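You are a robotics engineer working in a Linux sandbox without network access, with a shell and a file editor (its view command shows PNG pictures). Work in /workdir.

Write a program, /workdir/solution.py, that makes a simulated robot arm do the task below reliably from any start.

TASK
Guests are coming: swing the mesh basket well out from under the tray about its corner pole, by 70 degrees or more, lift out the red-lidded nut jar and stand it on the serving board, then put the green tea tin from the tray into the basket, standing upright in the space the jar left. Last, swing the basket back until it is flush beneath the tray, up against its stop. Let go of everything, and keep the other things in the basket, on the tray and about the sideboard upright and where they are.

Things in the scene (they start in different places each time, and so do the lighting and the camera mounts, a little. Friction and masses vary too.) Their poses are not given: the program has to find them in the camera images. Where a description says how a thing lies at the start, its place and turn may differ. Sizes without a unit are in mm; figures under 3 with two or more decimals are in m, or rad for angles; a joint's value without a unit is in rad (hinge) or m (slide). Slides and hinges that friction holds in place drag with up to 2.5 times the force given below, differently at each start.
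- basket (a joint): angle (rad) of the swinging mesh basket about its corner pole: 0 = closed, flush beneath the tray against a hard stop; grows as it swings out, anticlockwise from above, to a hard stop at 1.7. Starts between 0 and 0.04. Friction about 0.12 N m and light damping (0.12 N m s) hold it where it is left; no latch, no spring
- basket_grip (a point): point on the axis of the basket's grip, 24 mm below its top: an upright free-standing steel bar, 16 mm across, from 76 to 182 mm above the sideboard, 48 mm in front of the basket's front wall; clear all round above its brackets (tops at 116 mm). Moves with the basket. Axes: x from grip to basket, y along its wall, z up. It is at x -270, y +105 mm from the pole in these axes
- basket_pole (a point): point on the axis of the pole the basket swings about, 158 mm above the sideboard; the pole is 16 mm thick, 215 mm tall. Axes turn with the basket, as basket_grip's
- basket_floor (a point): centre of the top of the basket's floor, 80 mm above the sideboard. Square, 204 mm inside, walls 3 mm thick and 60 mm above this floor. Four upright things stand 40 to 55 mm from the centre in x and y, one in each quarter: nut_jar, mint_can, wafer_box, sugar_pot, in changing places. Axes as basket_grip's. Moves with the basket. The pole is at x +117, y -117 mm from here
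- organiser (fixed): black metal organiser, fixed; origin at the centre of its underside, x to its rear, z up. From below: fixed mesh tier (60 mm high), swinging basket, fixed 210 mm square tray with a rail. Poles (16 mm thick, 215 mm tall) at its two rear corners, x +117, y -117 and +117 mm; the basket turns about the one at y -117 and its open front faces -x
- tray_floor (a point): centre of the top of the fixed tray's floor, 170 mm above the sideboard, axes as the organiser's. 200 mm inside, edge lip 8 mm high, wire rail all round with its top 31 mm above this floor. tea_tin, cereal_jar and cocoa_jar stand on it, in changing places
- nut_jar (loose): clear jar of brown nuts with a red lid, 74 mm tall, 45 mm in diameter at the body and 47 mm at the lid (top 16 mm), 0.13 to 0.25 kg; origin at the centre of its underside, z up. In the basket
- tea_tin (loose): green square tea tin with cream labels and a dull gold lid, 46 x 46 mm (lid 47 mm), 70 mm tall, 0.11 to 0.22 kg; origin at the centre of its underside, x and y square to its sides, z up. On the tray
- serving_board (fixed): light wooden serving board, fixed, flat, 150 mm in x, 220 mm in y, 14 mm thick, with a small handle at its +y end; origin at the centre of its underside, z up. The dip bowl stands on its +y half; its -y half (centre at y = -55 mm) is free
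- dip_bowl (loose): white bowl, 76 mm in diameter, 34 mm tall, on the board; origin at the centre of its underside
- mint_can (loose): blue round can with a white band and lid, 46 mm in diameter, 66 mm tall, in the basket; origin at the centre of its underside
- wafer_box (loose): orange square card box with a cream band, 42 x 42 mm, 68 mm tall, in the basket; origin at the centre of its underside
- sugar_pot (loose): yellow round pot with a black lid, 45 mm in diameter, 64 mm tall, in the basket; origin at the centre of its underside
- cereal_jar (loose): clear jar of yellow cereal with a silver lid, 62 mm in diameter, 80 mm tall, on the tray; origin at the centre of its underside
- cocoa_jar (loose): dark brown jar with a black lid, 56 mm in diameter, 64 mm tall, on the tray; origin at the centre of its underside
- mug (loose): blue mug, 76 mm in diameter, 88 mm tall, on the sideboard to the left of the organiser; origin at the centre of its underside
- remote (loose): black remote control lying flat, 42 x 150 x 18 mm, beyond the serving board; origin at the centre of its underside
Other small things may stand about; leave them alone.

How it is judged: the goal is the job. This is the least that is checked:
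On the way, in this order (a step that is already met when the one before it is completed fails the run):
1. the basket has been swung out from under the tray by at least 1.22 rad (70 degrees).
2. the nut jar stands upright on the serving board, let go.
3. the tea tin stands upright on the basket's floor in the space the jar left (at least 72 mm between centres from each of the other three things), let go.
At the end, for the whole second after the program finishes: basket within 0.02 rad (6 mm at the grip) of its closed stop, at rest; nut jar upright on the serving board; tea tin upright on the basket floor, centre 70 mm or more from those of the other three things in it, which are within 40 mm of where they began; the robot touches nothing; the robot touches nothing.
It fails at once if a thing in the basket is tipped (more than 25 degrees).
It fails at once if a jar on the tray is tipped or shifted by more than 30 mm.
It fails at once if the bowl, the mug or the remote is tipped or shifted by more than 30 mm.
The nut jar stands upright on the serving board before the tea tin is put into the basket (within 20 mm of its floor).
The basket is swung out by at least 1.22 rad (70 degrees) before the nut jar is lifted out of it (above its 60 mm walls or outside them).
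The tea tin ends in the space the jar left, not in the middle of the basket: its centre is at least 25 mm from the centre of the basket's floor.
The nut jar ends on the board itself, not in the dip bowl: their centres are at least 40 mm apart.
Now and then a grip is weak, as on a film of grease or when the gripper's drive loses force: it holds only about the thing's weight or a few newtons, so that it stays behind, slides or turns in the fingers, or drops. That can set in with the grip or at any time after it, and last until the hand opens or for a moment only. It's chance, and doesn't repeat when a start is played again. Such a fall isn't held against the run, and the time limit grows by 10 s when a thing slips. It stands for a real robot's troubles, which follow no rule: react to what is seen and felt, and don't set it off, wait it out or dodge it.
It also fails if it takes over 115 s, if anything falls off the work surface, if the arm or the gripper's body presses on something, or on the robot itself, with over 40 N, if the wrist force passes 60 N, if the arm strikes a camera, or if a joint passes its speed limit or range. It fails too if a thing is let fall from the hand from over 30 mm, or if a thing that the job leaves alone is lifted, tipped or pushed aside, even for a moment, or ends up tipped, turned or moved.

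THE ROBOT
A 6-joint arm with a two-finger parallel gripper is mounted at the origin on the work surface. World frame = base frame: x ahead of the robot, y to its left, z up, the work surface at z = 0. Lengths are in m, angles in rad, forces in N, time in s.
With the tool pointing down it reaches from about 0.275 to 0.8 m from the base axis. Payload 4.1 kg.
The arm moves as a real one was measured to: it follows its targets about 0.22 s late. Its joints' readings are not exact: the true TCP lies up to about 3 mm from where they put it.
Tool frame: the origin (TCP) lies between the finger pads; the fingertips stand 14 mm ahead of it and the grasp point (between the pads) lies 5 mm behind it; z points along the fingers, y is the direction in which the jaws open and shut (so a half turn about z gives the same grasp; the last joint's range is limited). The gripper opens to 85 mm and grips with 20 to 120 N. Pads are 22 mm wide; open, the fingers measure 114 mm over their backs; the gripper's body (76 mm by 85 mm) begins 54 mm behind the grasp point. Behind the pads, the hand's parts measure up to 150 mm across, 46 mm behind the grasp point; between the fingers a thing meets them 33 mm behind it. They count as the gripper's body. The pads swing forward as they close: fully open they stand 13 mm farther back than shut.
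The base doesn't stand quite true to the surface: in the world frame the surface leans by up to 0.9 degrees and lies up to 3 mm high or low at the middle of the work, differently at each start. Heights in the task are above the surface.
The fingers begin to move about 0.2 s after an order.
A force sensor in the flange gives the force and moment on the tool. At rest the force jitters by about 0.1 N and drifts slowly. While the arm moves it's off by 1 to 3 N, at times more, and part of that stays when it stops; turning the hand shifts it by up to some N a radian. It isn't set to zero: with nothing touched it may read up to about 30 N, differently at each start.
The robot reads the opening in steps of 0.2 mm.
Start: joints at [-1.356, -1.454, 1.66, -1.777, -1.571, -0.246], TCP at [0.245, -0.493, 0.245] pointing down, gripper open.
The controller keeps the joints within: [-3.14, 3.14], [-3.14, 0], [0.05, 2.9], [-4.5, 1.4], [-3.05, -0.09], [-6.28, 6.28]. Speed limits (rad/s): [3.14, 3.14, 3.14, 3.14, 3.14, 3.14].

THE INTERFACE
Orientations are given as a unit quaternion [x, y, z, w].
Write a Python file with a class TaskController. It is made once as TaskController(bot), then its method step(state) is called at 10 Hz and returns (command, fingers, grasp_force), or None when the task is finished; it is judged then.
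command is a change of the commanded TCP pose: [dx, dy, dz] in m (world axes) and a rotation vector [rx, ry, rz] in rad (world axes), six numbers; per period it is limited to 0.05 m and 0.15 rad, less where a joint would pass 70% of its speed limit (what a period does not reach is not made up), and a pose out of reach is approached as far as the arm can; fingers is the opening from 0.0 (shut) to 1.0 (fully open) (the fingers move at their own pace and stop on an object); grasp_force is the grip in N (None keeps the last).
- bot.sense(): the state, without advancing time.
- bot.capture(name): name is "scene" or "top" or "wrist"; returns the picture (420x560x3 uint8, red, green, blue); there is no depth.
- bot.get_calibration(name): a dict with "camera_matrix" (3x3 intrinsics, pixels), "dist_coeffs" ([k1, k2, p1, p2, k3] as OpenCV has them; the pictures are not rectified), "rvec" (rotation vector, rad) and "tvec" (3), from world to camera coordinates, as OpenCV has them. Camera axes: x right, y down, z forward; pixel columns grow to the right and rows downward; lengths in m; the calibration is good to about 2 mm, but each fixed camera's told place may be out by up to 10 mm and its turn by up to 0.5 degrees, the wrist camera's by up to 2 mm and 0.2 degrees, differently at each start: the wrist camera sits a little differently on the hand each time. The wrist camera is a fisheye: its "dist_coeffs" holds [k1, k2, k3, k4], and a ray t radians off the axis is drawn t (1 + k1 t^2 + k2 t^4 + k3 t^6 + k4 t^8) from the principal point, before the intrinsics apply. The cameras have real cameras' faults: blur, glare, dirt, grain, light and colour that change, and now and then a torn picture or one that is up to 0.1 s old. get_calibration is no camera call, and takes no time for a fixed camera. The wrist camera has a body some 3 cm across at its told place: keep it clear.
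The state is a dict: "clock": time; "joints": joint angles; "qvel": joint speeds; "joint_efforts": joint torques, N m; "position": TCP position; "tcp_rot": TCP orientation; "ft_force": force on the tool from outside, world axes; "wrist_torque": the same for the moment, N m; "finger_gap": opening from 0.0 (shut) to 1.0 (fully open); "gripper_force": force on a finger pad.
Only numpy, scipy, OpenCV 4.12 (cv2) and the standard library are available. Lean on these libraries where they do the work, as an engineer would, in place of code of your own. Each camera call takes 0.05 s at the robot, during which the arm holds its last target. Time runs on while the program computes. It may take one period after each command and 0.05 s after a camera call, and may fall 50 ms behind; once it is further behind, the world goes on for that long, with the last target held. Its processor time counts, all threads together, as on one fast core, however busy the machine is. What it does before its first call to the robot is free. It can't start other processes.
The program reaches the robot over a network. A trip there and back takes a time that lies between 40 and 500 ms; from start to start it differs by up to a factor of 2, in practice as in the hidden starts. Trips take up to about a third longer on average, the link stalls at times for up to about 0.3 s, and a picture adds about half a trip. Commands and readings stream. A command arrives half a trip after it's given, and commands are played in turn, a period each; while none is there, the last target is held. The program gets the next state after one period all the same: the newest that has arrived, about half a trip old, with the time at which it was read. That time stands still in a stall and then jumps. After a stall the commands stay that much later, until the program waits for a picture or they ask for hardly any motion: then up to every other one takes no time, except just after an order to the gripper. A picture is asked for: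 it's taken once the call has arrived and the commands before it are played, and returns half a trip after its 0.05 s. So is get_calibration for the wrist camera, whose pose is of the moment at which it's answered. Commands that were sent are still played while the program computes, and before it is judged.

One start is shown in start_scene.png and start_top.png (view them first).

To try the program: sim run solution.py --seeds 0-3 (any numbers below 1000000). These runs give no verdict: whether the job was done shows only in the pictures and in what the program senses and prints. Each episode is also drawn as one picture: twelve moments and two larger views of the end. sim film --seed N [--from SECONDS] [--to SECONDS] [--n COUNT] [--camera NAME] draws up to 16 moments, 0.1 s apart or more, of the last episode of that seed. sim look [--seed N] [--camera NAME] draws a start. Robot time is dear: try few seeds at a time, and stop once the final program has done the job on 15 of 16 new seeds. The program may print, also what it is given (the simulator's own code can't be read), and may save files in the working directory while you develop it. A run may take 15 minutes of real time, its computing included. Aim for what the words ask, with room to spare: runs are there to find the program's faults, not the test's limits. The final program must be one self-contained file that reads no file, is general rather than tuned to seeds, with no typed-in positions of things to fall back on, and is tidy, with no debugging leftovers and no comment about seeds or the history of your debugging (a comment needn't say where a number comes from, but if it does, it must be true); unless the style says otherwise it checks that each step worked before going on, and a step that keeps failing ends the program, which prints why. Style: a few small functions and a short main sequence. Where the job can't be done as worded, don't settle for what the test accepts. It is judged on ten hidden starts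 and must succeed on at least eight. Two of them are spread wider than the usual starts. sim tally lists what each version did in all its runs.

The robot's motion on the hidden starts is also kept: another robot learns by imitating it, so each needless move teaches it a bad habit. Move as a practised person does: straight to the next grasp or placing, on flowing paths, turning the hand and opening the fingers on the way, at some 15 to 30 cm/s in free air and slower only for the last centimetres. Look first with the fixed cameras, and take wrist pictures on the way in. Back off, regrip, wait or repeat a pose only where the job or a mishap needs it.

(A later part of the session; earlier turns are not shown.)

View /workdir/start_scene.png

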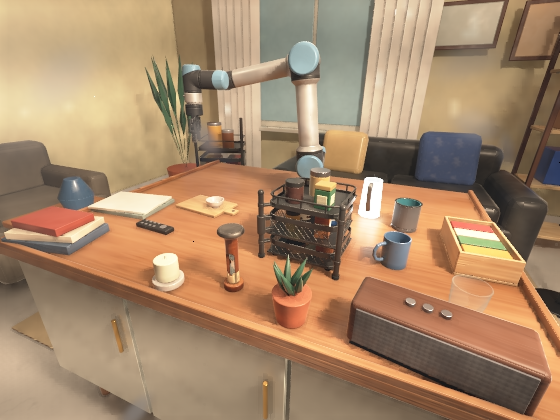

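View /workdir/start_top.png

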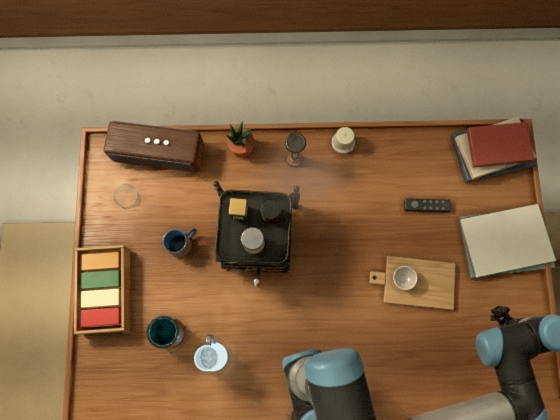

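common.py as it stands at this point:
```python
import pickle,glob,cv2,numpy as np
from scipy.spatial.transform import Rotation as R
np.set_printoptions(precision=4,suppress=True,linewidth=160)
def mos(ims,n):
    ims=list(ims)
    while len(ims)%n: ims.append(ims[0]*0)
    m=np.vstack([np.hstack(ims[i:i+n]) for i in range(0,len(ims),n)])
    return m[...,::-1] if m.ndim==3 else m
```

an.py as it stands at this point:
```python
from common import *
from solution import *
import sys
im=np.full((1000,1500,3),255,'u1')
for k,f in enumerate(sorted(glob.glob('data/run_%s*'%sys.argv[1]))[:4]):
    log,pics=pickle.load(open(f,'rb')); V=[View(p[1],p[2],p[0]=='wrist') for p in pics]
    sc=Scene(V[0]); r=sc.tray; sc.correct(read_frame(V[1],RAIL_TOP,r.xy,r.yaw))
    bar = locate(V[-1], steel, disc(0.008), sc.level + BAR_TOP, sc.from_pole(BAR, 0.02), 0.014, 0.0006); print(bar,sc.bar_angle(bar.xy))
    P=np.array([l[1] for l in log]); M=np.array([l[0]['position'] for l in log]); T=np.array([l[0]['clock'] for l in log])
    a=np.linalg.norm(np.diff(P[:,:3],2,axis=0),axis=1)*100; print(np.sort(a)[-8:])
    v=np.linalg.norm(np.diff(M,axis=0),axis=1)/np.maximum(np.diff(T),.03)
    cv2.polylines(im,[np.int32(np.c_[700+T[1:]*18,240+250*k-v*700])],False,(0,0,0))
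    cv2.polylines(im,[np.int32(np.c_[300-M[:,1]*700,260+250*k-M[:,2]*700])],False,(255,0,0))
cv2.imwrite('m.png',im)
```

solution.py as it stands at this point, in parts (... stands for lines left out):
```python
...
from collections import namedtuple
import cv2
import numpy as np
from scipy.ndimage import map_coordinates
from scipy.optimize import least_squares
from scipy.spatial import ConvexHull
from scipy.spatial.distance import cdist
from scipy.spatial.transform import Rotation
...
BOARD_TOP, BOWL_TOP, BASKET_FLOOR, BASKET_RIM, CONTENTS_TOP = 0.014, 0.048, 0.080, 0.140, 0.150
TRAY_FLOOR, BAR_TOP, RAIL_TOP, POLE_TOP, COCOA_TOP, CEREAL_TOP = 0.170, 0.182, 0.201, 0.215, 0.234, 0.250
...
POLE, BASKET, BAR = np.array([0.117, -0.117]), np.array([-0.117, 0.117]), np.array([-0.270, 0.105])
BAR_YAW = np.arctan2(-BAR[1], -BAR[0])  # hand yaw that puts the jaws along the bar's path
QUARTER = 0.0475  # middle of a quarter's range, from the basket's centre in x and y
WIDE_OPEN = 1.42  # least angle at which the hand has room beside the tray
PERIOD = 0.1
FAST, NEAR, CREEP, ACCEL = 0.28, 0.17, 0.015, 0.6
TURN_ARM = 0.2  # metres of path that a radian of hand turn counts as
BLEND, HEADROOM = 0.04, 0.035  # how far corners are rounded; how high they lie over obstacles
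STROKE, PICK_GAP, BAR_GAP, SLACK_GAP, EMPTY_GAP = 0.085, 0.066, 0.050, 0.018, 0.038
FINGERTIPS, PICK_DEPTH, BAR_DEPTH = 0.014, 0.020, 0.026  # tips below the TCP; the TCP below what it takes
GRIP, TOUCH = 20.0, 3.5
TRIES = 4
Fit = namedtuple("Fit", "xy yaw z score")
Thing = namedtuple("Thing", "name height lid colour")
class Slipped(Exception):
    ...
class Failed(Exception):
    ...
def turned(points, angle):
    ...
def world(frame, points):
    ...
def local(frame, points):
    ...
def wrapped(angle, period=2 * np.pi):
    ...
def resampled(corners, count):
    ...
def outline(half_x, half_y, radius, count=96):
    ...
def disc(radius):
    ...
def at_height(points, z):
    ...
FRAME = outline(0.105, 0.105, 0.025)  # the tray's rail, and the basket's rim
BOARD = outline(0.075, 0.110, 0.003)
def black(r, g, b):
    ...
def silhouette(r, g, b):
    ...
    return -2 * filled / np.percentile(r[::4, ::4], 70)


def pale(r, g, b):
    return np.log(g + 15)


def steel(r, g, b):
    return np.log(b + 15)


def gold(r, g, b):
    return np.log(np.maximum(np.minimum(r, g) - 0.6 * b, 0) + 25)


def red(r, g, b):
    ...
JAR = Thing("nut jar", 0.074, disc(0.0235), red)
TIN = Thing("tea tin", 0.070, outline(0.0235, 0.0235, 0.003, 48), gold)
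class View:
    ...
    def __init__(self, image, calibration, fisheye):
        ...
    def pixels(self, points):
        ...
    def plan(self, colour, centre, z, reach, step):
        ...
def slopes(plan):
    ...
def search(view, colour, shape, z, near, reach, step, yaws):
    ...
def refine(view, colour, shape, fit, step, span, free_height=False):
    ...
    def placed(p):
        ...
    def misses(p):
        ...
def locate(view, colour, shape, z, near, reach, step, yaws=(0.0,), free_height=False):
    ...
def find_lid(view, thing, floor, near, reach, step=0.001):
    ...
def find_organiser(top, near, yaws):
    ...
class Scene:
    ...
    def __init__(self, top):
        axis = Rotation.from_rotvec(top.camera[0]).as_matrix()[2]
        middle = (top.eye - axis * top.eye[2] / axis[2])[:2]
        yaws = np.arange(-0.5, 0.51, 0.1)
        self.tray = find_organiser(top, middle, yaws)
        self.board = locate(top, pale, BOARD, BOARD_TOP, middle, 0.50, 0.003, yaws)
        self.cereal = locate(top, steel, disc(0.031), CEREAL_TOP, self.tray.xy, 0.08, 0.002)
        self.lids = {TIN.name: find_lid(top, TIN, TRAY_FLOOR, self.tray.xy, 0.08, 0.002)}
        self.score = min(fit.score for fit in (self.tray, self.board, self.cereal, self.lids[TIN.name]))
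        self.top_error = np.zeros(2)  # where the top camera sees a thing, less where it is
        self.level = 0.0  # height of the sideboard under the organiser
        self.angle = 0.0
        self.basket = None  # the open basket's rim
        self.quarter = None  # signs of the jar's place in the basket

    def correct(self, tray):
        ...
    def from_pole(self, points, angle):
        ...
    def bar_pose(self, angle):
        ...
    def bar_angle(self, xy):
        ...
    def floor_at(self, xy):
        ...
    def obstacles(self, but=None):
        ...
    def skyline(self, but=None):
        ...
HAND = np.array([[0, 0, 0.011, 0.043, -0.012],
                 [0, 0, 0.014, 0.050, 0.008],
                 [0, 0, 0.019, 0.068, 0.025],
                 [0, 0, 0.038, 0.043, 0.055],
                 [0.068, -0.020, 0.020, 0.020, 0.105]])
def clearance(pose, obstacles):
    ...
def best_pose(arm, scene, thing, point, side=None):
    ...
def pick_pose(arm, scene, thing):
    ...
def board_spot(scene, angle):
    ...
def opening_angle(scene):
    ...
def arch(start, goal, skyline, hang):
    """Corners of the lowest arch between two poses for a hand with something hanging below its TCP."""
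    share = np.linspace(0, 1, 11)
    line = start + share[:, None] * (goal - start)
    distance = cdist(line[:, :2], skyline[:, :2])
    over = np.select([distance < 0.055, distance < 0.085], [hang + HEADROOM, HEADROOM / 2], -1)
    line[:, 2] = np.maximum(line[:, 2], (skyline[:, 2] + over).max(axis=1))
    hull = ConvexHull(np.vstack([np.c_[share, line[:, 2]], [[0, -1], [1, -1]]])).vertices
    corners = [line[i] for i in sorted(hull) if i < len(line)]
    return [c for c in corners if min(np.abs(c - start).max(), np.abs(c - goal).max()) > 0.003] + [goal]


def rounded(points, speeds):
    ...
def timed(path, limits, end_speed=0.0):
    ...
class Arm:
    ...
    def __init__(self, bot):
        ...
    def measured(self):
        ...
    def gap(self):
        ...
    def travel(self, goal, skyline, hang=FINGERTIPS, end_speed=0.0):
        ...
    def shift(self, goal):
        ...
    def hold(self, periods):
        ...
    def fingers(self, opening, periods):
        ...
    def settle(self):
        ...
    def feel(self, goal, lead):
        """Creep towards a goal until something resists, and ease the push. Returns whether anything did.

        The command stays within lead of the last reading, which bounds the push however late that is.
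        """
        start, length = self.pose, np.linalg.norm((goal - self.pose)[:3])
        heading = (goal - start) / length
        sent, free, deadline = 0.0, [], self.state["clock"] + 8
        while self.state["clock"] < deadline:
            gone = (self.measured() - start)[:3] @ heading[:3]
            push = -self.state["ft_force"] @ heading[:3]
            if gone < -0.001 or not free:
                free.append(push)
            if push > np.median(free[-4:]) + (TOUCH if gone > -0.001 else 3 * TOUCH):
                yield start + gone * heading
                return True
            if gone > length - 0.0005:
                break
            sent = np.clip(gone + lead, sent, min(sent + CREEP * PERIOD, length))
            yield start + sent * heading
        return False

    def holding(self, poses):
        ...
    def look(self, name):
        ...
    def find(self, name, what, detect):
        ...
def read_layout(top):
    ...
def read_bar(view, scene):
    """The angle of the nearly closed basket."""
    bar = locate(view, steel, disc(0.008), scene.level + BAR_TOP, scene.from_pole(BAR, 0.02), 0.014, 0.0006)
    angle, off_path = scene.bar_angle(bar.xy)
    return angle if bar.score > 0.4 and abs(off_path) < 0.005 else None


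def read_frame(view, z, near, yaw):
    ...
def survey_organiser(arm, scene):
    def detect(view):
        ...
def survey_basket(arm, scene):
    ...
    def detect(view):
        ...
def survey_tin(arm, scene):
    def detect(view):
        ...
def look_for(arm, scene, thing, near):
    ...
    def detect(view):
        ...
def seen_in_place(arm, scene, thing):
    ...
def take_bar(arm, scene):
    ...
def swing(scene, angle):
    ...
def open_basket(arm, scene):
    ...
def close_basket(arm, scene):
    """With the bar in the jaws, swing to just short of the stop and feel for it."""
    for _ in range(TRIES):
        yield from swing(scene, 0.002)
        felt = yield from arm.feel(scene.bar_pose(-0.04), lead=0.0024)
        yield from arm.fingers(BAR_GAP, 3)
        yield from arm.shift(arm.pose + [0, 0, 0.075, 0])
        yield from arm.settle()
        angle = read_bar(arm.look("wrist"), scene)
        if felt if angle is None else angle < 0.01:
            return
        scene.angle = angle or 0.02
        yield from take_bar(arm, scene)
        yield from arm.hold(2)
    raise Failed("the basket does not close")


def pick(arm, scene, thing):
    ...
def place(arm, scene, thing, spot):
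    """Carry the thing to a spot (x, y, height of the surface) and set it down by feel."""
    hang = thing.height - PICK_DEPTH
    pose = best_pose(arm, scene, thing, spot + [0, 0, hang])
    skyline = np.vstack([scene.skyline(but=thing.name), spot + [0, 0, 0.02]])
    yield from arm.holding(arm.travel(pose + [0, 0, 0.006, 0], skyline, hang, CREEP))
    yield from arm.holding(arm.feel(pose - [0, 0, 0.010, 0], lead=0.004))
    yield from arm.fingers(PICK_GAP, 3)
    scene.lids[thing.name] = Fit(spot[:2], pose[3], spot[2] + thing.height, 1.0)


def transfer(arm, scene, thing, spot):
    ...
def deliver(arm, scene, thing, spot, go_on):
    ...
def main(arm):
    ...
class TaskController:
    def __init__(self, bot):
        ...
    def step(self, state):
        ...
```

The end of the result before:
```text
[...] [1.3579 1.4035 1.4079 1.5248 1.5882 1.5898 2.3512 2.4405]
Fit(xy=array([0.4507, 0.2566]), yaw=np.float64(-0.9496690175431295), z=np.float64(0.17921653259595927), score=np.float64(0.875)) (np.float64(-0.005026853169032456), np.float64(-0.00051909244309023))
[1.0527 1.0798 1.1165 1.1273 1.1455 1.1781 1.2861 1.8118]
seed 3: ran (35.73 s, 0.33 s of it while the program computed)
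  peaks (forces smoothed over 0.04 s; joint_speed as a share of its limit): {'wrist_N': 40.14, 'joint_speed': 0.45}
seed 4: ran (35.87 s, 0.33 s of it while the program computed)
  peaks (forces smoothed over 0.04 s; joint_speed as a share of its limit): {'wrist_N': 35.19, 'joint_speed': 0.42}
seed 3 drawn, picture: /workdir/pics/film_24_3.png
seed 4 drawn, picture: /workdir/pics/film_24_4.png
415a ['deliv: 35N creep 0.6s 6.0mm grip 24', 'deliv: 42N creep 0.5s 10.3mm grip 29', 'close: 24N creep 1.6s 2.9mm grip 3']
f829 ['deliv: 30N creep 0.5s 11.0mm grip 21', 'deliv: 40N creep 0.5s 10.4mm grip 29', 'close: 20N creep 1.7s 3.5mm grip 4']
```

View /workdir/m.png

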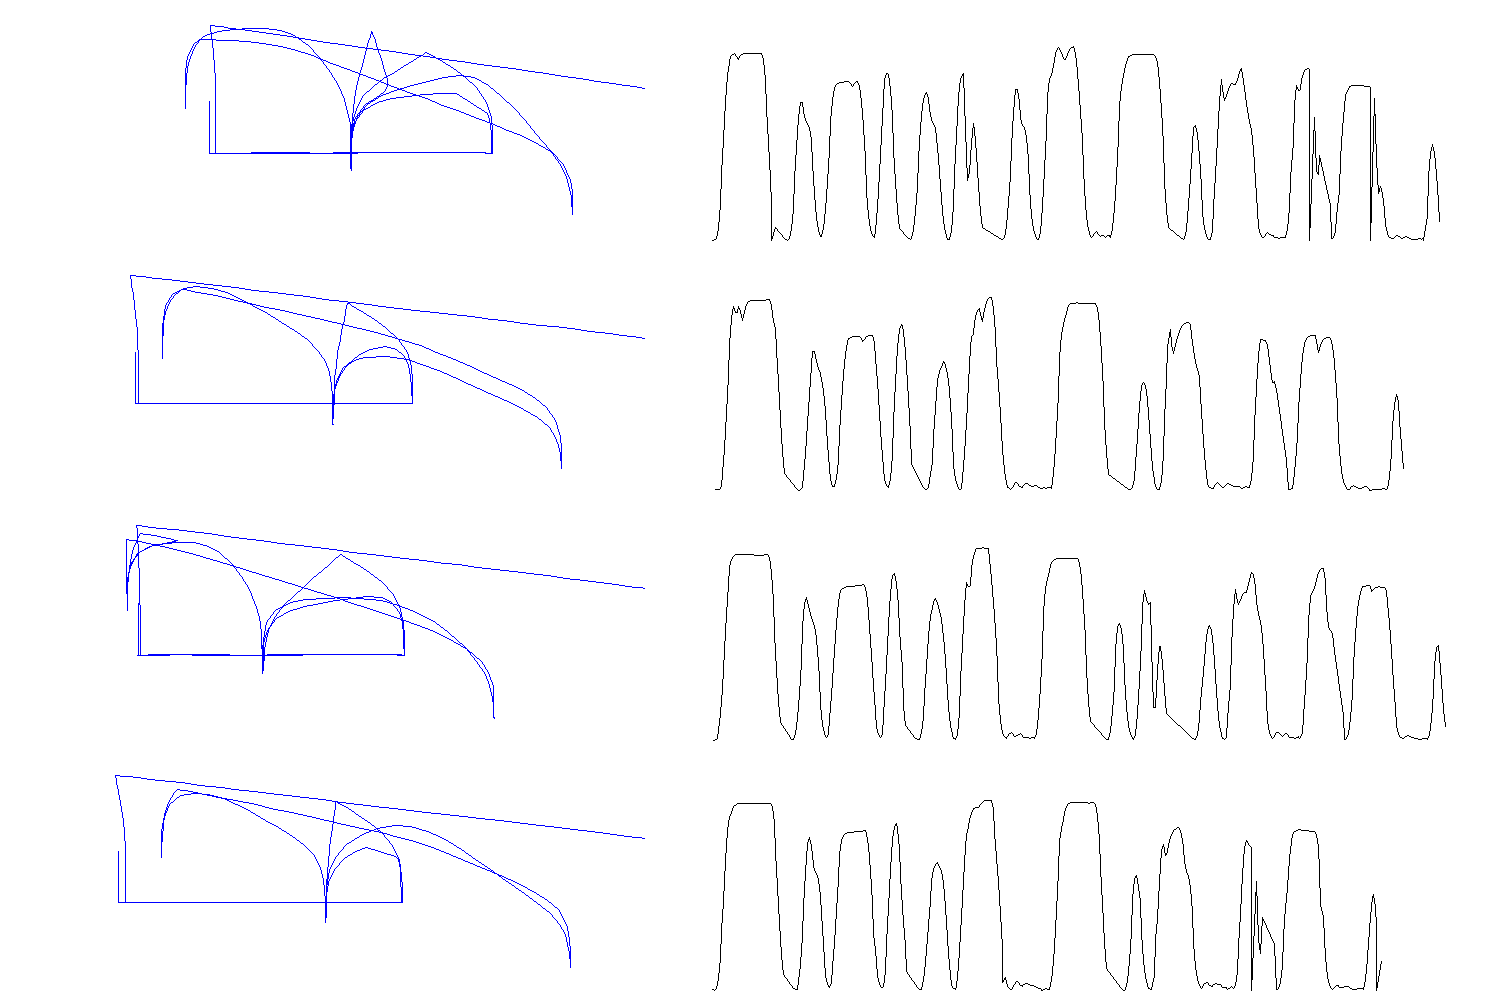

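```bash
cd /workdir; cat > an.py <<'E'
from common import *
from solution import *
def s2(r,g,b): return 2*np.log(b+15)-np.log(r+15)
def s3(r,g,b): return 3*np.log(b+15)-2*np.log(r+15)
def s4(r,g,b): return 3*np.log(b+15)-1.5*np.log(r+15)
for k,f in enumerate(sorted(glob.glob('data/run_*'))):
    log,pics=pickle.load(open(f,'rb')); V=[View(p[1],p[2],p[0]=='wrist') for p in pics]
    sc=Scene(V[0]); r=sc.tray; sc.correct(read_frame(V[1],RAIL_TOP,r.xy,r.yaw))
    for v in [V[1]]+([V[-1]] if pics[-1][0]=='wrist' else []):
        o=[]
        for c in (steel,s2,s3,s4):
            a=search(v,c,disc(.008),sc.level + BAR_TOP, sc.from_pole(BAR, 0.02), 0.014, 0.0012,[0])
            bar = locate(v, c, disc(0.008), sc.level + BAR_TOP, sc.from_pole(BAR, 0.02), 0.014, 0.0006); o.append('%.2f %.2f %7.4f %7.4f |'%(a.score,bar.score,*sc.bar_angle(bar.xy)))
        print(f[-8:-4],*o)
E
python3 an.py; time sim look --seed 100 --camera top; ls pics
```

```text
0108 0.86 0.94  0.0122  0.0004 | 0.92 1.00  0.0122  0.0005 | 0.94 1.00  0.0121  0.0005 | 0.93 1.00  0.0122  0.0005 |
0108 0.83 0.94 -0.0040 -0.0008 | 0.89 1.00 -0.0033 -0.0004 | 0.91 0.98 -0.0031 -0.0004 | 0.90 1.00 -0.0033 -0.0004 |
47d6 0.56 0.56  0.0206  0.0012 | 0.84 0.90  0.0190 -0.0004 | 0.91 0.96  0.0192 -0.0004 | 0.88 0.81  0.0193  0.0000 |
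47d6 0.58 0.92 -0.0043 -0.0003 | 0.76 0.96 -0.0041 -0.0002 | 0.84 0.96 -0.0038 -0.0002 | 0.80 0.96 -0.0045 -0.0002 |
9c16 0.41 1.00 -0.0002 -0.0008 | 0.68 1.00  0.0005 -0.0009 | 0.77 1.00  0.0007 -0.0007 | 0.70 1.00  0.0005 -0.0009 |
cfa6 0.61 0.89  0.0270  0.0009 | 0.77 1.00  0.0270  0.0008 | 0.83 1.00  0.0271  0.0008 | 0.82 1.00  0.0274  0.0007 |
cfa6 0.56 0.96 -0.0041  0.0006 | 0.70 0.98 -0.0036  0.0007 | 0.74 1.00 -0.0037  0.0007 | 0.72 0.98 -0.0036  0.0007 |
6135 0.65 0.62  0.0231  0.0020 | 0.85 0.98  0.0180  0.0005 | 0.90 0.92  0.0182  0.0006 | 0.87 0.98  0.0180  0.0005 |
6135 0.55 0.89 -0.0068  0.0007 | 0.74 0.90 -0.0059  0.0006 | 0.80 0.92 -0.0052  0.0006 | 0.76 0.90 -0.0059  0.0006 |
69be 0.56 0.98 -0.0027  0.0001 | 0.81 1.00 -0.0029 -0.0001 | 0.87 1.00 -0.0028 -0.0000 | 0.83 1.00 -0.0029 -0.0001 |
69be 0.64 0.79 -0.0055  0.0004 | 0.80 0.83 -0.0036  0.0001 | 0.85 0.88 -0.0033 -0.0000 | 0.82 0.83 -0.0036  0.0001 |
8475 0.41 0.85  0.0000 -0.0009 | 0.69 1.00  0.0005 -0.0009 | 0.78 1.00  0.0007 -0.0009 | 0.71 1.00  0.0005 -0.0009 |
8475 0.44 0.41  0.0281  0.0133 | 0.57 0.96 -0.0012 -0.0011 | 0.68 0.92 -0.0013 -0.0011 | 0.58 0.96 -0.0012 -0.0011 |
d3c3 0.57 0.62  0.0214  0.0015 | 0.85 0.96  0.0187 -0.0002 | 0.90 0.94  0.0187 -0.0003 | 0.88 0.96  0.0187 -0.0002 |
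d3c3 0.60 0.88 -0.0050 -0.0005 | 0.80 1.00 -0.0044 -0.0003 | 0.86 0.98 -0.0040 -0.0002 | 0.82 1.00 -0.0044 -0.0003 |
415a 0.41 0.98 -0.0004 -0.0009 | 0.68 1.00  0.0002 -0.0008 | 0.77 1.00  0.0003 -0.0007 | 0.70 1.00  0.0002 -0.0008 |
415a 0.41 0.38  0.0277  0.0134 | 0.57 1.00 -0.0014 -0.0009 | 0.67 0.96 -0.0019 -0.0008 | 0.58 1.00 -0.0014 -0.0009 |
f829 0.65 0.64  0.0232  0.0021 | 0.85 0.98  0.0181  0.0006 | 0.90 0.96  0.0182  0.0005 | 0.87 0.98  0.0181  0.0006 |
f829 0.55 0.83 -0.0064  0.0005 | 0.74 0.88 -0.0060  0.0004 | 0.80 0.92 -0.0056  0.0005 | 0.76 0.88 -0.0060  0.0004 |
picture: /workdir/pics/look_1.png
film_12_0.png
film_12_1.png
film_12_2.png
film_12_3.png
film_14_0.png
film_14_1.png
film_18_0.png
film_18_1.png
film_18_2.png
film_18_3.png
film_22_2.png
film_22_3.png
film_22_4.png
film_22_5.png
film_24_3.png
film_24_4.png
look_1.png

real	0m11.870s
user	0m0.096s
sys	0m0.004s
```

```bash
cd /workdir; python3 - <<'E'
s=open('solution.py').read()
def rep(a,b):
    global s
    assert a in s,a; s=s.replace(a,b)
rep('''def steel(r, g, b):
    return np.log(b + 15)
''','''def white(r, g, b):
    return np.log(b + 15)


def steel(r, g, b):
    return 3 * np.log(b + 15) - 2 * np.log(r + 15)
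''')
rep("locate(top, steel,","locate(top, white,")
rep("yield start + gone * heading","yield start + max(gone, sent - lead) * heading")
rep("swing(scene, 0.002)","swing(scene, 0.0)")
rep("pose + [0, 0, 0.006, 0]","pose + [0, 0, 0.005, 0]"); rep("lead=0.004","lead=0.0048")
rep("np.linspace(0, 1, 11)","np.linspace(0, 1, 16)")
rep('bar.score > 0.4','bar.score > 0.5')
open('solution.py','w').write(s)
E
mkdir -p tops; for i in $(seq 100 135); do p=$(sim look --seed $i --camera top | awk '{print $2}'); mv $p tops/$i.png; done
cat > tt.py <<'E'
from common import *
from solution import *
cal=pickle.load(open(sorted(glob.glob('data/start*'))[0],'rb'))['top'][1]
def draw(v,im,shape,f):
    for u in v.pixels(at_height(world(f,shape),f.z))[::2]: cv2.circle(im,tuple(np.int32(u*16)),8,(0,255,0),-1,cv2.LINE_AA,4)
o=[]
for f in sorted(glob.glob('tops/*')):
    im=cv2.imread(f)[...,::-1].copy(); v=View(im,cal,False); s=Scene(v); t=s.lids[TIN.name]
    a=opening_angle(s)
    print(f,im.shape,np.r_[s.tray.xy,s.tray.yaw,s.board.xy,s.board.yaw],np.round([s.tray.score,s.board.score,t.score,s.cereal.score],2),local(s.tray,t.xy),round(wrapped(t.yaw-s.tray.yaw,np.pi/2),2),a,round(board_spot(s,a)[1],3))
    for sh,ft in ((FRAME,s.tray),(BOARD,s.board),(TIN.lid,t),(disc(.031),s.cereal)): draw(v,im,sh,ft)
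    o.append(im[140:350,160:490])
cv2.imwrite('m.png',mos(o,6))
E
python3 tt.py
```

View /workdir/m.png

```text
tops/100.png (420, 560, 3) [ 0.5967  0.0715 -0.1199  0.4617 -0.2886  0.2323] [0.8  0.96 1.   0.9 ] [ 0.0435 -0.0453] -0.07 1.63 0.045
tops/101.png (420, 560, 3) [ 0.5909  0.158  -0.0586  0.5332 -0.3092 -0.1483] [0.92 0.98 1.   0.92] [0.0458 0.0465] 0.11 1.63 0.045
tops/102.png (420, 560, 3) [ 0.5611  0.2348 -0.0573  0.5746 -0.2551  0.0583] [0.88 0.98 1.   0.98] [-0.0481 -0.003 ] 0.06 1.63 0.045
tops/103.png (420, 560, 3) [ 0.5555  0.2455  0.1089  0.4202 -0.3448  0.1663] [0.87 0.97 0.88 1.  ] [ 0.0443 -0.0442] -0.22 1.63 0.045
tops/104.png (420, 560, 3) [ 0.5964  0.2233 -0.1147  0.5813 -0.2119 -0.2294] [0.91 0.98 1.   0.98] [-0.0429  0.012 ] 0.12 1.63 0.045
tops/105.png (420, 560, 3) [ 0.5879  0.2716 -0.0644  0.404  -0.2871 -0.1745] [0.84 0.99 1.   0.98] [0.047  0.0466] 0.16 1.63 0.045
tops/106.png (420, 560, 3) [ 0.6227  0.136  -0.0423  0.5873 -0.3057 -0.1622] [0.89 0.98 1.   1.  ] [0.051  0.0455] 0.15 1.63 0.045
tops/107.png (420, 560, 3) [ 0.6374  0.1646  0.0815  0.6027 -0.3086 -0.1922] [0.88 0.98 1.   0.94] [0.0448 0.044 ] 0.24 1.63 0.045
tops/108.png (420, 560, 3) [ 0.5911  0.0504 -0.1151  0.4915 -0.3228 -0.2593] [0.89 0.98 1.   0.96] [0.0472 0.0449] 0.1 1.63 0.045
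tops/109.png (420, 560, 3) [ 0.5474  0.2741 -0.0026  0.5322 -0.3045 -0.1903] [0.83 0.98 1.   1.  ] [0.0442 0.0477] -0.15 1.63 0.045
tops/110.png (420, 560, 3) [ 0.6101  0.1792 -0.0368  0.573  -0.3315  0.0793] [0.85 0.96 1.   0.96] [0.0454 0.0433] 0.06 1.63 0.045
tops/111.png (420, 560, 3) [ 0.5923  0.1165  0.103   0.3804 -0.3598 -0.105 ] [0.84 0.99 1.   0.94] [-0.0331 -0.006 ] -0.09 1.63 0.045
tops/112.png (420, 560, 3) [ 0.6206  0.174  -0.2171  0.509  -0.2798  0.1218] [0.89 0.97 0.96 0.94] [0.0451 0.0455] -0.02 1.63 0.045
tops/113.png (420, 560, 3) [ 0.5844  0.103  -0.0322  0.489  -0.2745 -0.252 ] [0.86 0.96 1.   0.92] [ 0.0469 -0.0423] 0.09 1.63 0.045
tops/114.png (420, 560, 3) [ 0.6254  0.1217  0.029   0.3722 -0.3012 -0.2777] [0.86 0.96 1.   0.92] [0.0461 0.0484] 0.0 1.63 0.045
tops/115.png (420, 560, 3) [ 0.6373  0.152   0.076   0.4332 -0.2772  0.0678] [0.85 0.96 1.   0.96] [-0.0456  0.0181] 0.47 1.63 0.045
tops/116.png (420, 560, 3) [ 0.5443  0.2384  0.1484  0.376  -0.3547  0.0835] [0.93 0.98 1.   1.  ] [0.0477 0.0462] 0.25 1.63 0.045
tops/117.png (420, 560, 3) [ 0.6081  0.0255 -0.0625  0.4557 -0.2671 -0.2135] [0.91 0.99 1.   0.92] [0.0499 0.0489] 0.18 1.63 0.045
tops/118.png (420, 560, 3) [ 0.624   0.1628 -0.1064  0.5535 -0.3429  0.0224] [0.9  0.98 1.   0.96] [ 0.0443 -0.0444] 0.01 1.63 0.045
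tops/119.png (420, 560, 3) [ 0.6526  0.156  -0.211   0.4937 -0.2555 -0.0695] [0.84 0.98 0.9  0.96] [-0.035  -0.0058] -0.06 1.63 0.045
tops/120.png (420, 560, 3) [ 0.5863  0.2162  0.1026  0.4337 -0.3278 -0.0757] [0.86 0.99 0.98 1.  ] [-0.0286 -0.0007] -0.44 1.63 0.045
tops/121.png (420, 560, 3) [ 0.6022  0.2063  0.0446  0.3881 -0.2886  0.0222] [0.9  0.98 1.   0.94] [0.0471 0.045 ] 0.1 1.63 0.045
tops/122.png (420, 560, 3) [ 0.6291  0.1076 -0.0723  0.5153 -0.2931  0.1363] [0.88 0.99 1.   0.92] [0.036  0.0387] 0.25 1.63 0.045
tops/123.png (420, 560, 3) [ 0.6157  0.0883 -0.077   0.495  -0.2952  0.019 ] [0.8  0.99 1.   1.  ] [ 0.0429 -0.0411] 0.11 1.63 0.045
tops/124.png (420, 560, 3) [ 0.6355  0.0774 -0.0605  0.3533 -0.3618  0.0569] [0.78 0.97 1.   1.  ] [ 0.0483 -0.043 ] -0.21 1.63 0.045
tops/125.png (420, 560, 3) [ 0.5689  0.2431 -0.0844  0.5717 -0.3085  0.1652] [0.93 0.97 1.   1.  ] [ 0.045 -0.043] 0.21 1.63 0.045
tops/126.png (420, 560, 3) [0.5953 0.1969 0.1386 0.8402 0.1737 0.1129] [0.92 0.55 0.77 0.96] [-0.0435 -0.0054] -0.64 1.63 0.045
tops/127.png (420, 560, 3) [ 0.5539  0.2297  0.137   0.4778 -0.2536 -0.0191] [0.86 0.97 1.   1.  ] [-0.0358 -0.0024] -0.55 1.63 0.045
tops/128.png (420, 560, 3) [ 0.5517  0.2628 -0.0456  0.5576 -0.3177  0.044 ] [0.82 0.97 0.98 0.92] [0.043  0.0427] 0.05 1.63 0.045
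tops/129.png (420, 560, 3) [ 0.5617  0.1322  0.079   0.41    0.3543 -0.0106] [0.88 0.6  0.75 0.94] [0.0384 0.0435] -0.33 1.63 0.045
tops/130.png (420, 560, 3) [ 0.5526  0.1886 -0.0608  0.3852  0.392  -0.0276] [0.88 0.64 0.81 0.96] [ 0.0436 -0.0401] -0.55 1.63 0.045
tops/131.png (420, 560, 3) [ 0.5749  0.1508 -0.23    0.4974 -0.3322 -0.0055] [0.92 0.98 1.   0.96] [-0.0353  0.0072] 0.68 1.63 0.045
tops/132.png (420, 560, 3) [ 0.5476  0.2124  0.1213  0.3962 -0.2794  0.1353] [0.91 0.98 0.94 0.96] [0.0495 0.0481] 0.0 1.63 0.045
tops/133.png (420, 560, 3) [ 0.5905  0.1602 -0.0735  0.5023 -0.2598 -0.1645] [0.9  0.97 0.75 0.6 ] [0.0403 0.0418] -0.28 1.63 0.045
tops/134.png (420, 560, 3) [ 0.6365  0.1231  0.1293  0.4859 -0.2267 -0.1647] [0.83 0.97 1.   0.96] [0.0486 0.0451] 0.28 1.63 0.045
tops/135.png (420, 560, 3) [ 0.5886  0.12    0.1483  0.5426 -0.3042  0.0567] [0.83 0.98 1.   1.  ] [0.0506 0.0414] -0.23 1.63 0.045
```

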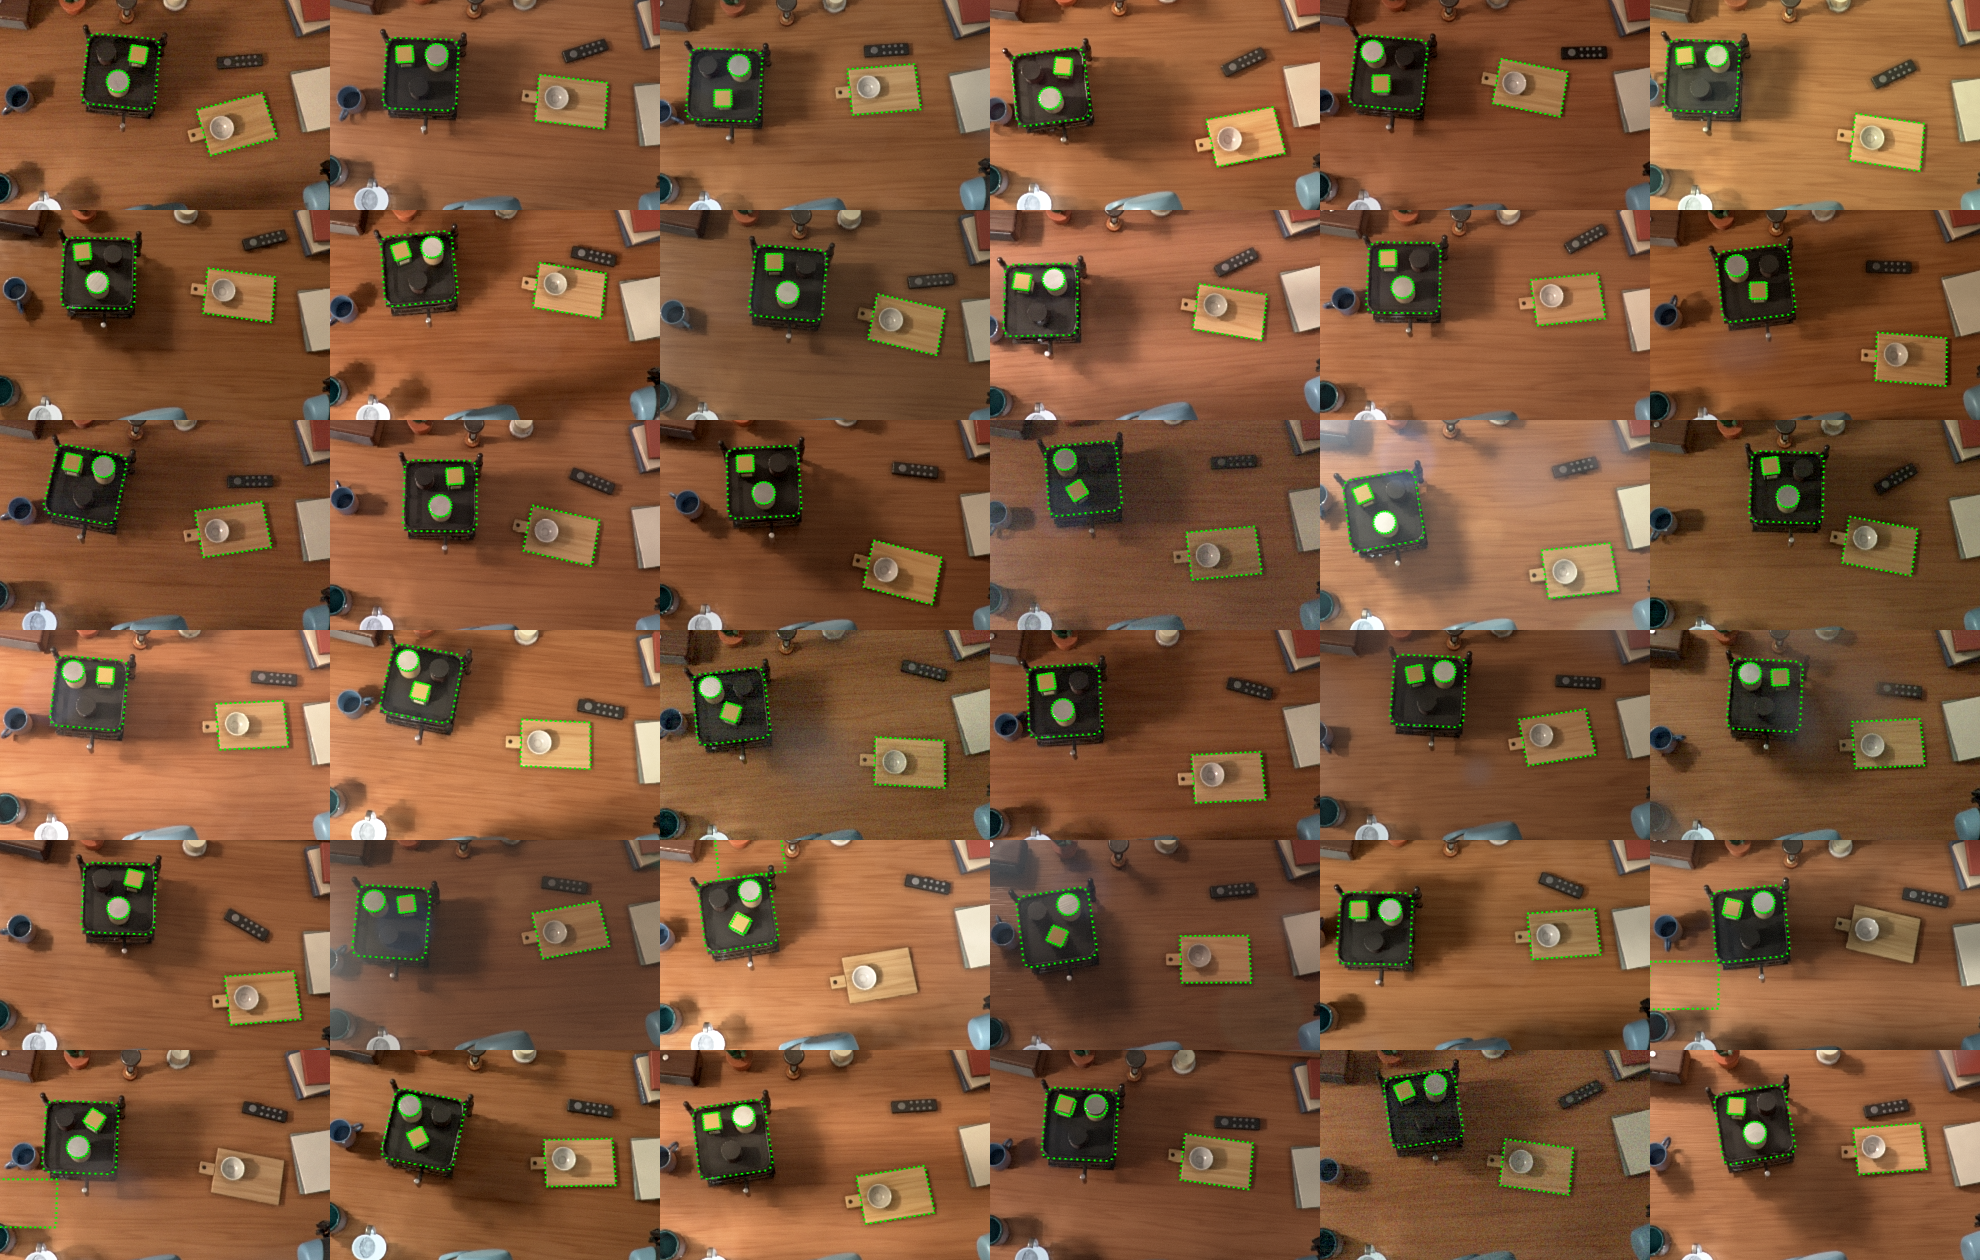

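```bash
cd /workdir; cat > an.py <<'E'
from common import *
from solution import *
cal=pickle.load(open(sorted(glob.glob('data/start*'))[0],'rb'))['top'][1]
F=[lambda r,g,b,k=k,j=j: k*np.log((g+15)/(r+15))+j*np.log(g+15) for k,j in ((3,1),(5,1),(6,0))]+[lambda r,g,b: 3*np.log((g+15)**2/(r+15)/(b+15)),lambda r,g,b: 4*(g-b)/(np.maximum(r-b,0)+15)]
V=[View(cv2.imread(f)[...,::-1].copy(),cal,False) for f in sorted(glob.glob('tops/*'))]+[View(*pickle.load(open(f,'rb'))['top'],False) for f in sorted(glob.glob('data/start*'))]
for v in V:
    o=[]
    for c in F:
        a=search(v,c,BOARD,.014,np.array([.6,.06]),.5,.006,np.arange(-.5,.51,.1)); b=refine(v,c,BOARD,a,.003,.012); o.append('%.2f %.2f %.3f %.3f |'%(a.score,b.score,*b.xy))
    w=locate(v,steel,disc(.038),BOWL_TOP,world(b,[0,.055]),.03,.003)
    print(*o,local(b,w.xy),round(w.score,2))
E
python3 an.py
```

```text
0.73 0.97 0.461 -0.288 | 0.75 0.97 0.461 -0.289 | 0.80 0.97 0.461 -0.289 | 0.75 0.86 0.462 -0.289 | 0.75 0.96 0.461 -0.289 | [-0.0026  0.0569] 1.0
0.75 0.98 0.533 -0.310 | 0.79 0.98 0.533 -0.310 | 0.84 0.98 0.533 -0.310 | 0.78 0.92 0.533 -0.311 | 0.77 0.96 0.533 -0.311 | [-0.0002  0.0556] 1.0
0.80 0.99 0.575 -0.255 | 0.83 0.98 0.574 -0.256 | 0.86 0.96 0.574 -0.256 | 0.73 0.80 0.575 -0.256 | 0.77 0.96 0.574 -0.256 | [0.0052 0.0553] 1.0
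0.75 0.97 0.420 -0.345 | 0.75 0.97 0.420 -0.345 | 0.76 0.97 0.420 -0.345 | 0.78 0.94 0.419 -0.347 | 0.76 0.96 0.419 -0.346 | [0.0005 0.0598] 1.0
0.81 0.98 0.581 -0.212 | 0.83 0.98 0.581 -0.212 | 0.85 0.97 0.581 -0.212 | 0.83 0.95 0.581 -0.213 | 0.81 0.95 0.581 -0.213 | [-0.0042  0.0567] 1.0
0.75 1.00 0.404 -0.287 | 0.78 1.00 0.404 -0.288 | 0.81 1.00 0.403 -0.288 | 0.61 0.87 0.397 -0.291 | 0.73 0.98 0.403 -0.288 | [0.0027 0.0563] 1.0
0.72 0.69 0.699 0.142 | 0.78 0.65 0.700 0.142 | 0.79 0.67 0.605 0.150 | 0.39 0.34 0.785 0.129 | 0.61 0.96 0.587 -0.307 | [0.0016 0.0585] 1.0
0.74 0.99 0.603 -0.309 | 0.77 0.97 0.603 -0.309 | 0.81 0.97 0.603 -0.309 | 0.71 0.83 0.603 -0.309 | 0.76 0.96 0.603 -0.310 | [0.0034 0.0556] 1.0
0.75 0.99 0.491 -0.323 | 0.77 0.99 0.491 -0.323 | 0.79 0.96 0.491 -0.324 | 0.80 0.93 0.491 -0.324 | 0.80 0.97 0.491 -0.324 | [-0.0038  0.058 ] 1.0
0.74 1.00 0.532 -0.305 | 0.76 1.00 0.532 -0.305 | 0.81 0.98 0.532 -0.305 | 0.83 0.93 0.532 -0.306 | 0.80 0.95 0.532 -0.306 | [0.0065 0.056 ] 1.0
0.70 0.96 0.573 -0.332 | 0.73 0.96 0.573 -0.332 | 0.77 0.97 0.573 -0.332 | 0.67 0.87 0.572 -0.335 | 0.65 0.95 0.572 -0.333 | [0.0098 0.0589] 1.0
0.72 1.00 0.380 -0.360 | 0.74 1.00 0.380 -0.360 | 0.78 1.00 0.380 -0.361 | 0.51 0.84 0.373 -0.364 | 0.69 0.96 0.380 -0.361 | [0.0061 0.0564] 1.0
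0.75 0.98 0.509 -0.280 | 0.78 0.98 0.509 -0.280 | 0.82 0.98 0.509 -0.280 | 0.54 0.68 1.073 0.389 | 0.64 0.92 0.509 -0.282 | [-0.0023  0.0596] 1.0
0.70 0.97 0.489 -0.275 | 0.75 0.97 0.489 -0.275 | 0.82 0.97 0.489 -0.275 | 0.76 0.93 0.488 -0.277 | 0.72 0.95 0.488 -0.276 | [-0.0025  0.0552] 1.0
0.74 0.96 0.372 -0.301 | 0.75 0.96 0.372 -0.302 | 0.78 0.96 0.372 -0.302 | 0.80 0.84 0.372 -0.299 | 0.79 0.95 0.371 -0.302 | [-0.0104  0.0589] 1.0
0.78 0.95 0.433 -0.277 | 0.80 0.95 0.433 -0.277 | 0.80 0.91 0.432 -0.278 | 0.75 0.77 0.432 -0.278 | 0.74 0.88 0.432 -0.278 | [-0.0058  0.0571] 1.0
0.79 0.97 0.376 -0.355 | 0.85 0.97 0.375 -0.355 | 0.86 0.95 0.375 -0.356 | 0.78 0.95 0.375 -0.356 | 0.76 0.96 0.375 -0.356 | [0.0005 0.0553] 1.0
0.72 0.99 0.456 -0.267 | 0.75 0.99 0.456 -0.268 | 0.81 0.99 0.456 -0.268 | 0.57 0.82 0.456 -0.268 | 0.76 0.95 0.455 -0.268 | [0.0097 0.0556] 1.0
0.85 0.99 0.554 -0.343 | 0.88 0.99 0.554 -0.344 | 0.90 0.97 0.553 -0.344 | 0.84 0.95 0.553 -0.345 | 0.83 0.96 0.553 -0.344 | [-0.0001  0.0555] 1.0
0.83 0.96 0.494 -0.256 | 0.85 0.95 0.494 -0.256 | 0.85 0.95 0.494 -0.256 | 0.77 0.92 0.494 -0.257 | 0.78 0.95 0.494 -0.256 | [-0.0027  0.0575] 1.0
0.74 1.00 0.434 -0.328 | 0.76 1.00 0.434 -0.328 | 0.78 0.99 0.433 -0.328 | 0.55 0.65 0.434 -0.328 | 0.74 0.93 0.433 -0.329 | [-0.0059  0.0552] 1.0
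0.87 0.98 0.388 -0.289 | 0.88 1.00 0.388 -0.289 | 0.90 0.97 0.388 -0.289 | 0.68 0.81 0.387 -0.293 | 0.78 0.95 0.387 -0.290 | [0.0073 0.0575] 1.0
0.66 0.60 0.171 -0.055 | 0.68 0.69 0.705 0.117 | 0.75 0.66 0.614 0.121 | 0.65 0.77 0.515 -0.293 | 0.66 0.96 0.515 -0.294 | [0.0098 0.0565] 1.0
0.78 0.99 0.495 -0.295 | 0.80 0.99 0.495 -0.295 | 0.83 0.97 0.494 -0.296 | 0.70 0.87 0.490 -0.299 | 0.79 0.97 0.494 -0.296 | [-0.0071  0.0575] 1.0
0.73 0.98 0.353 -0.362 | 0.76 0.98 0.353 -0.362 | 0.79 0.97 0.353 -0.362 | 0.77 0.93 0.351 -0.365 | 0.76 0.95 0.352 -0.363 | [0.0038 0.0589] 1.0
0.81 0.98 0.572 -0.309 | 0.85 0.98 0.572 -0.309 | 0.85 0.98 0.572 -0.310 | 0.81 0.95 0.572 -0.310 | 0.79 0.96 0.572 -0.309 | [-0.0031  0.0592] 1.0
0.72 0.99 0.427 -0.232 | 0.77 1.00 0.427 -0.232 | 0.84 0.98 0.427 -0.232 | 0.75 0.93 0.427 -0.233 | 0.75 0.96 0.426 -0.233 | [-0.0028  0.0553] 1.0
0.79 1.00 0.477 -0.254 | 0.81 1.00 0.477 -0.254 | 0.80 1.00 0.477 -0.254 | 0.79 0.96 0.476 -0.255 | 0.79 0.97 0.477 -0.255 | [0.0085 0.0573] 1.0
0.78 0.96 0.557 -0.318 | 0.81 0.99 0.557 -0.318 | 0.86 0.95 0.558 -0.318 | 0.67 0.81 0.558 -0.318 | 0.76 0.95 0.558 -0.319 | [-0.0075  0.0585] 1.0
0.72 0.96 0.559 -0.285 | 0.77 0.96 0.559 -0.285 | 0.87 0.96 0.559 -0.286 | 0.81 0.93 0.559 -0.286 | 0.77 0.96 0.559 -0.286 | [-0.0067  0.0594] 1.0
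0.68 0.99 0.453 -0.324 | 0.72 0.99 0.453 -0.324 | 0.79 0.98 0.453 -0.324 | 0.63 0.78 0.452 -0.328 | 0.66 0.96 0.452 -0.325 | [0.0093 0.0579] 1.0
0.82 1.00 0.497 -0.332 | 0.84 1.00 0.497 -0.332 | 0.88 0.99 0.497 -0.333 | 0.56 0.79 0.490 -0.339 | 0.80 0.96 0.496 -0.333 | [0.0085 0.0575] 1.0
0.72 0.99 0.396 -0.280 | 0.77 0.99 0.396 -0.280 | 0.84 0.99 0.396 -0.280 | 0.83 0.96 0.396 -0.280 | 0.80 0.95 0.395 -0.280 | [0.0014 0.0574] 1.0
0.76 0.96 0.502 -0.260 | 0.78 0.96 0.502 -0.260 | 0.84 0.96 0.502 -0.260 | 0.83 0.96 0.502 -0.261 | 0.80 0.96 0.502 -0.261 | [-0.0039  0.0558] 1.0
0.72 0.95 0.486 -0.227 | 0.75 0.95 0.486 -0.227 | 0.78 0.89 0.486 -0.227 | 0.55 0.61 0.483 -0.230 | 0.66 0.80 0.485 -0.228 | [0.0036 0.0564] 1.0
0.77 0.99 0.543 -0.305 | 0.78 0.99 0.543 -0.305 | 0.76 0.99 0.542 -0.305 | 0.66 0.75 0.542 -0.303 | 0.73 0.96 0.542 -0.306 | [0.0045 0.0596] 1.0
0.81 1.00 0.369 -0.347 | 0.83 1.00 0.369 -0.347 | 0.85 0.99 0.369 -0.347 | 0.61 0.79 0.366 -0.351 | 0.72 0.97 0.369 -0.348 | [0.0025 0.0576] 1.0
0.83 0.95 0.532 -0.328 | 0.84 0.95 0.532 -0.328 | 0.85 0.95 0.532 -0.328 | 0.41 0.50 0.866 0.233 | 0.74 0.92 0.531 -0.329 | [0.0087 0.0581] 1.0
0.79 0.96 0.354 -0.291 | 0.82 0.95 0.354 -0.291 | 0.84 0.96 0.354 -0.291 | 0.82 0.96 0.352 -0.292 | 0.82 0.95 0.353 -0.292 | [0.0093 0.0575] 1.0
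0.78 1.00 0.490 -0.231 | 0.80 0.99 0.490 -0.231 | 0.80 1.00 0.490 -0.231 | 0.72 0.88 0.490 -0.231 | 0.79 0.97 0.490 -0.232 | [0.0067 0.0596] 1.0
0.71 1.00 0.446 -0.337 | 0.74 1.00 0.446 -0.337 | 0.79 0.99 0.446 -0.337 | 0.70 0.81 0.446 -0.338 | 0.74 0.97 0.445 -0.338 | [0.0049 0.0597] 1.0
0.82 1.00 0.432 -0.316 | 0.84 0.99 0.432 -0.316 | 0.87 0.97 0.431 -0.317 | 0.79 0.95 0.431 -0.318 | 0.82 0.98 0.431 -0.317 | [0.0069 0.0556] 1.0
0.74 0.98 0.473 -0.244 | 0.77 0.98 0.473 -0.244 | 0.80 1.00 0.473 -0.245 | 0.42 0.53 0.874 -0.439 | 0.57 0.72 0.472 -0.245 | [0.01   0.0574] 1.0
0.75 0.98 0.559 -0.234 | 0.76 0.99 0.559 -0.234 | 0.79 0.99 0.559 -0.234 | 0.77 0.96 0.559 -0.234 | 0.78 0.96 0.559 -0.235 | [0.0079 0.0582] 1.0
```

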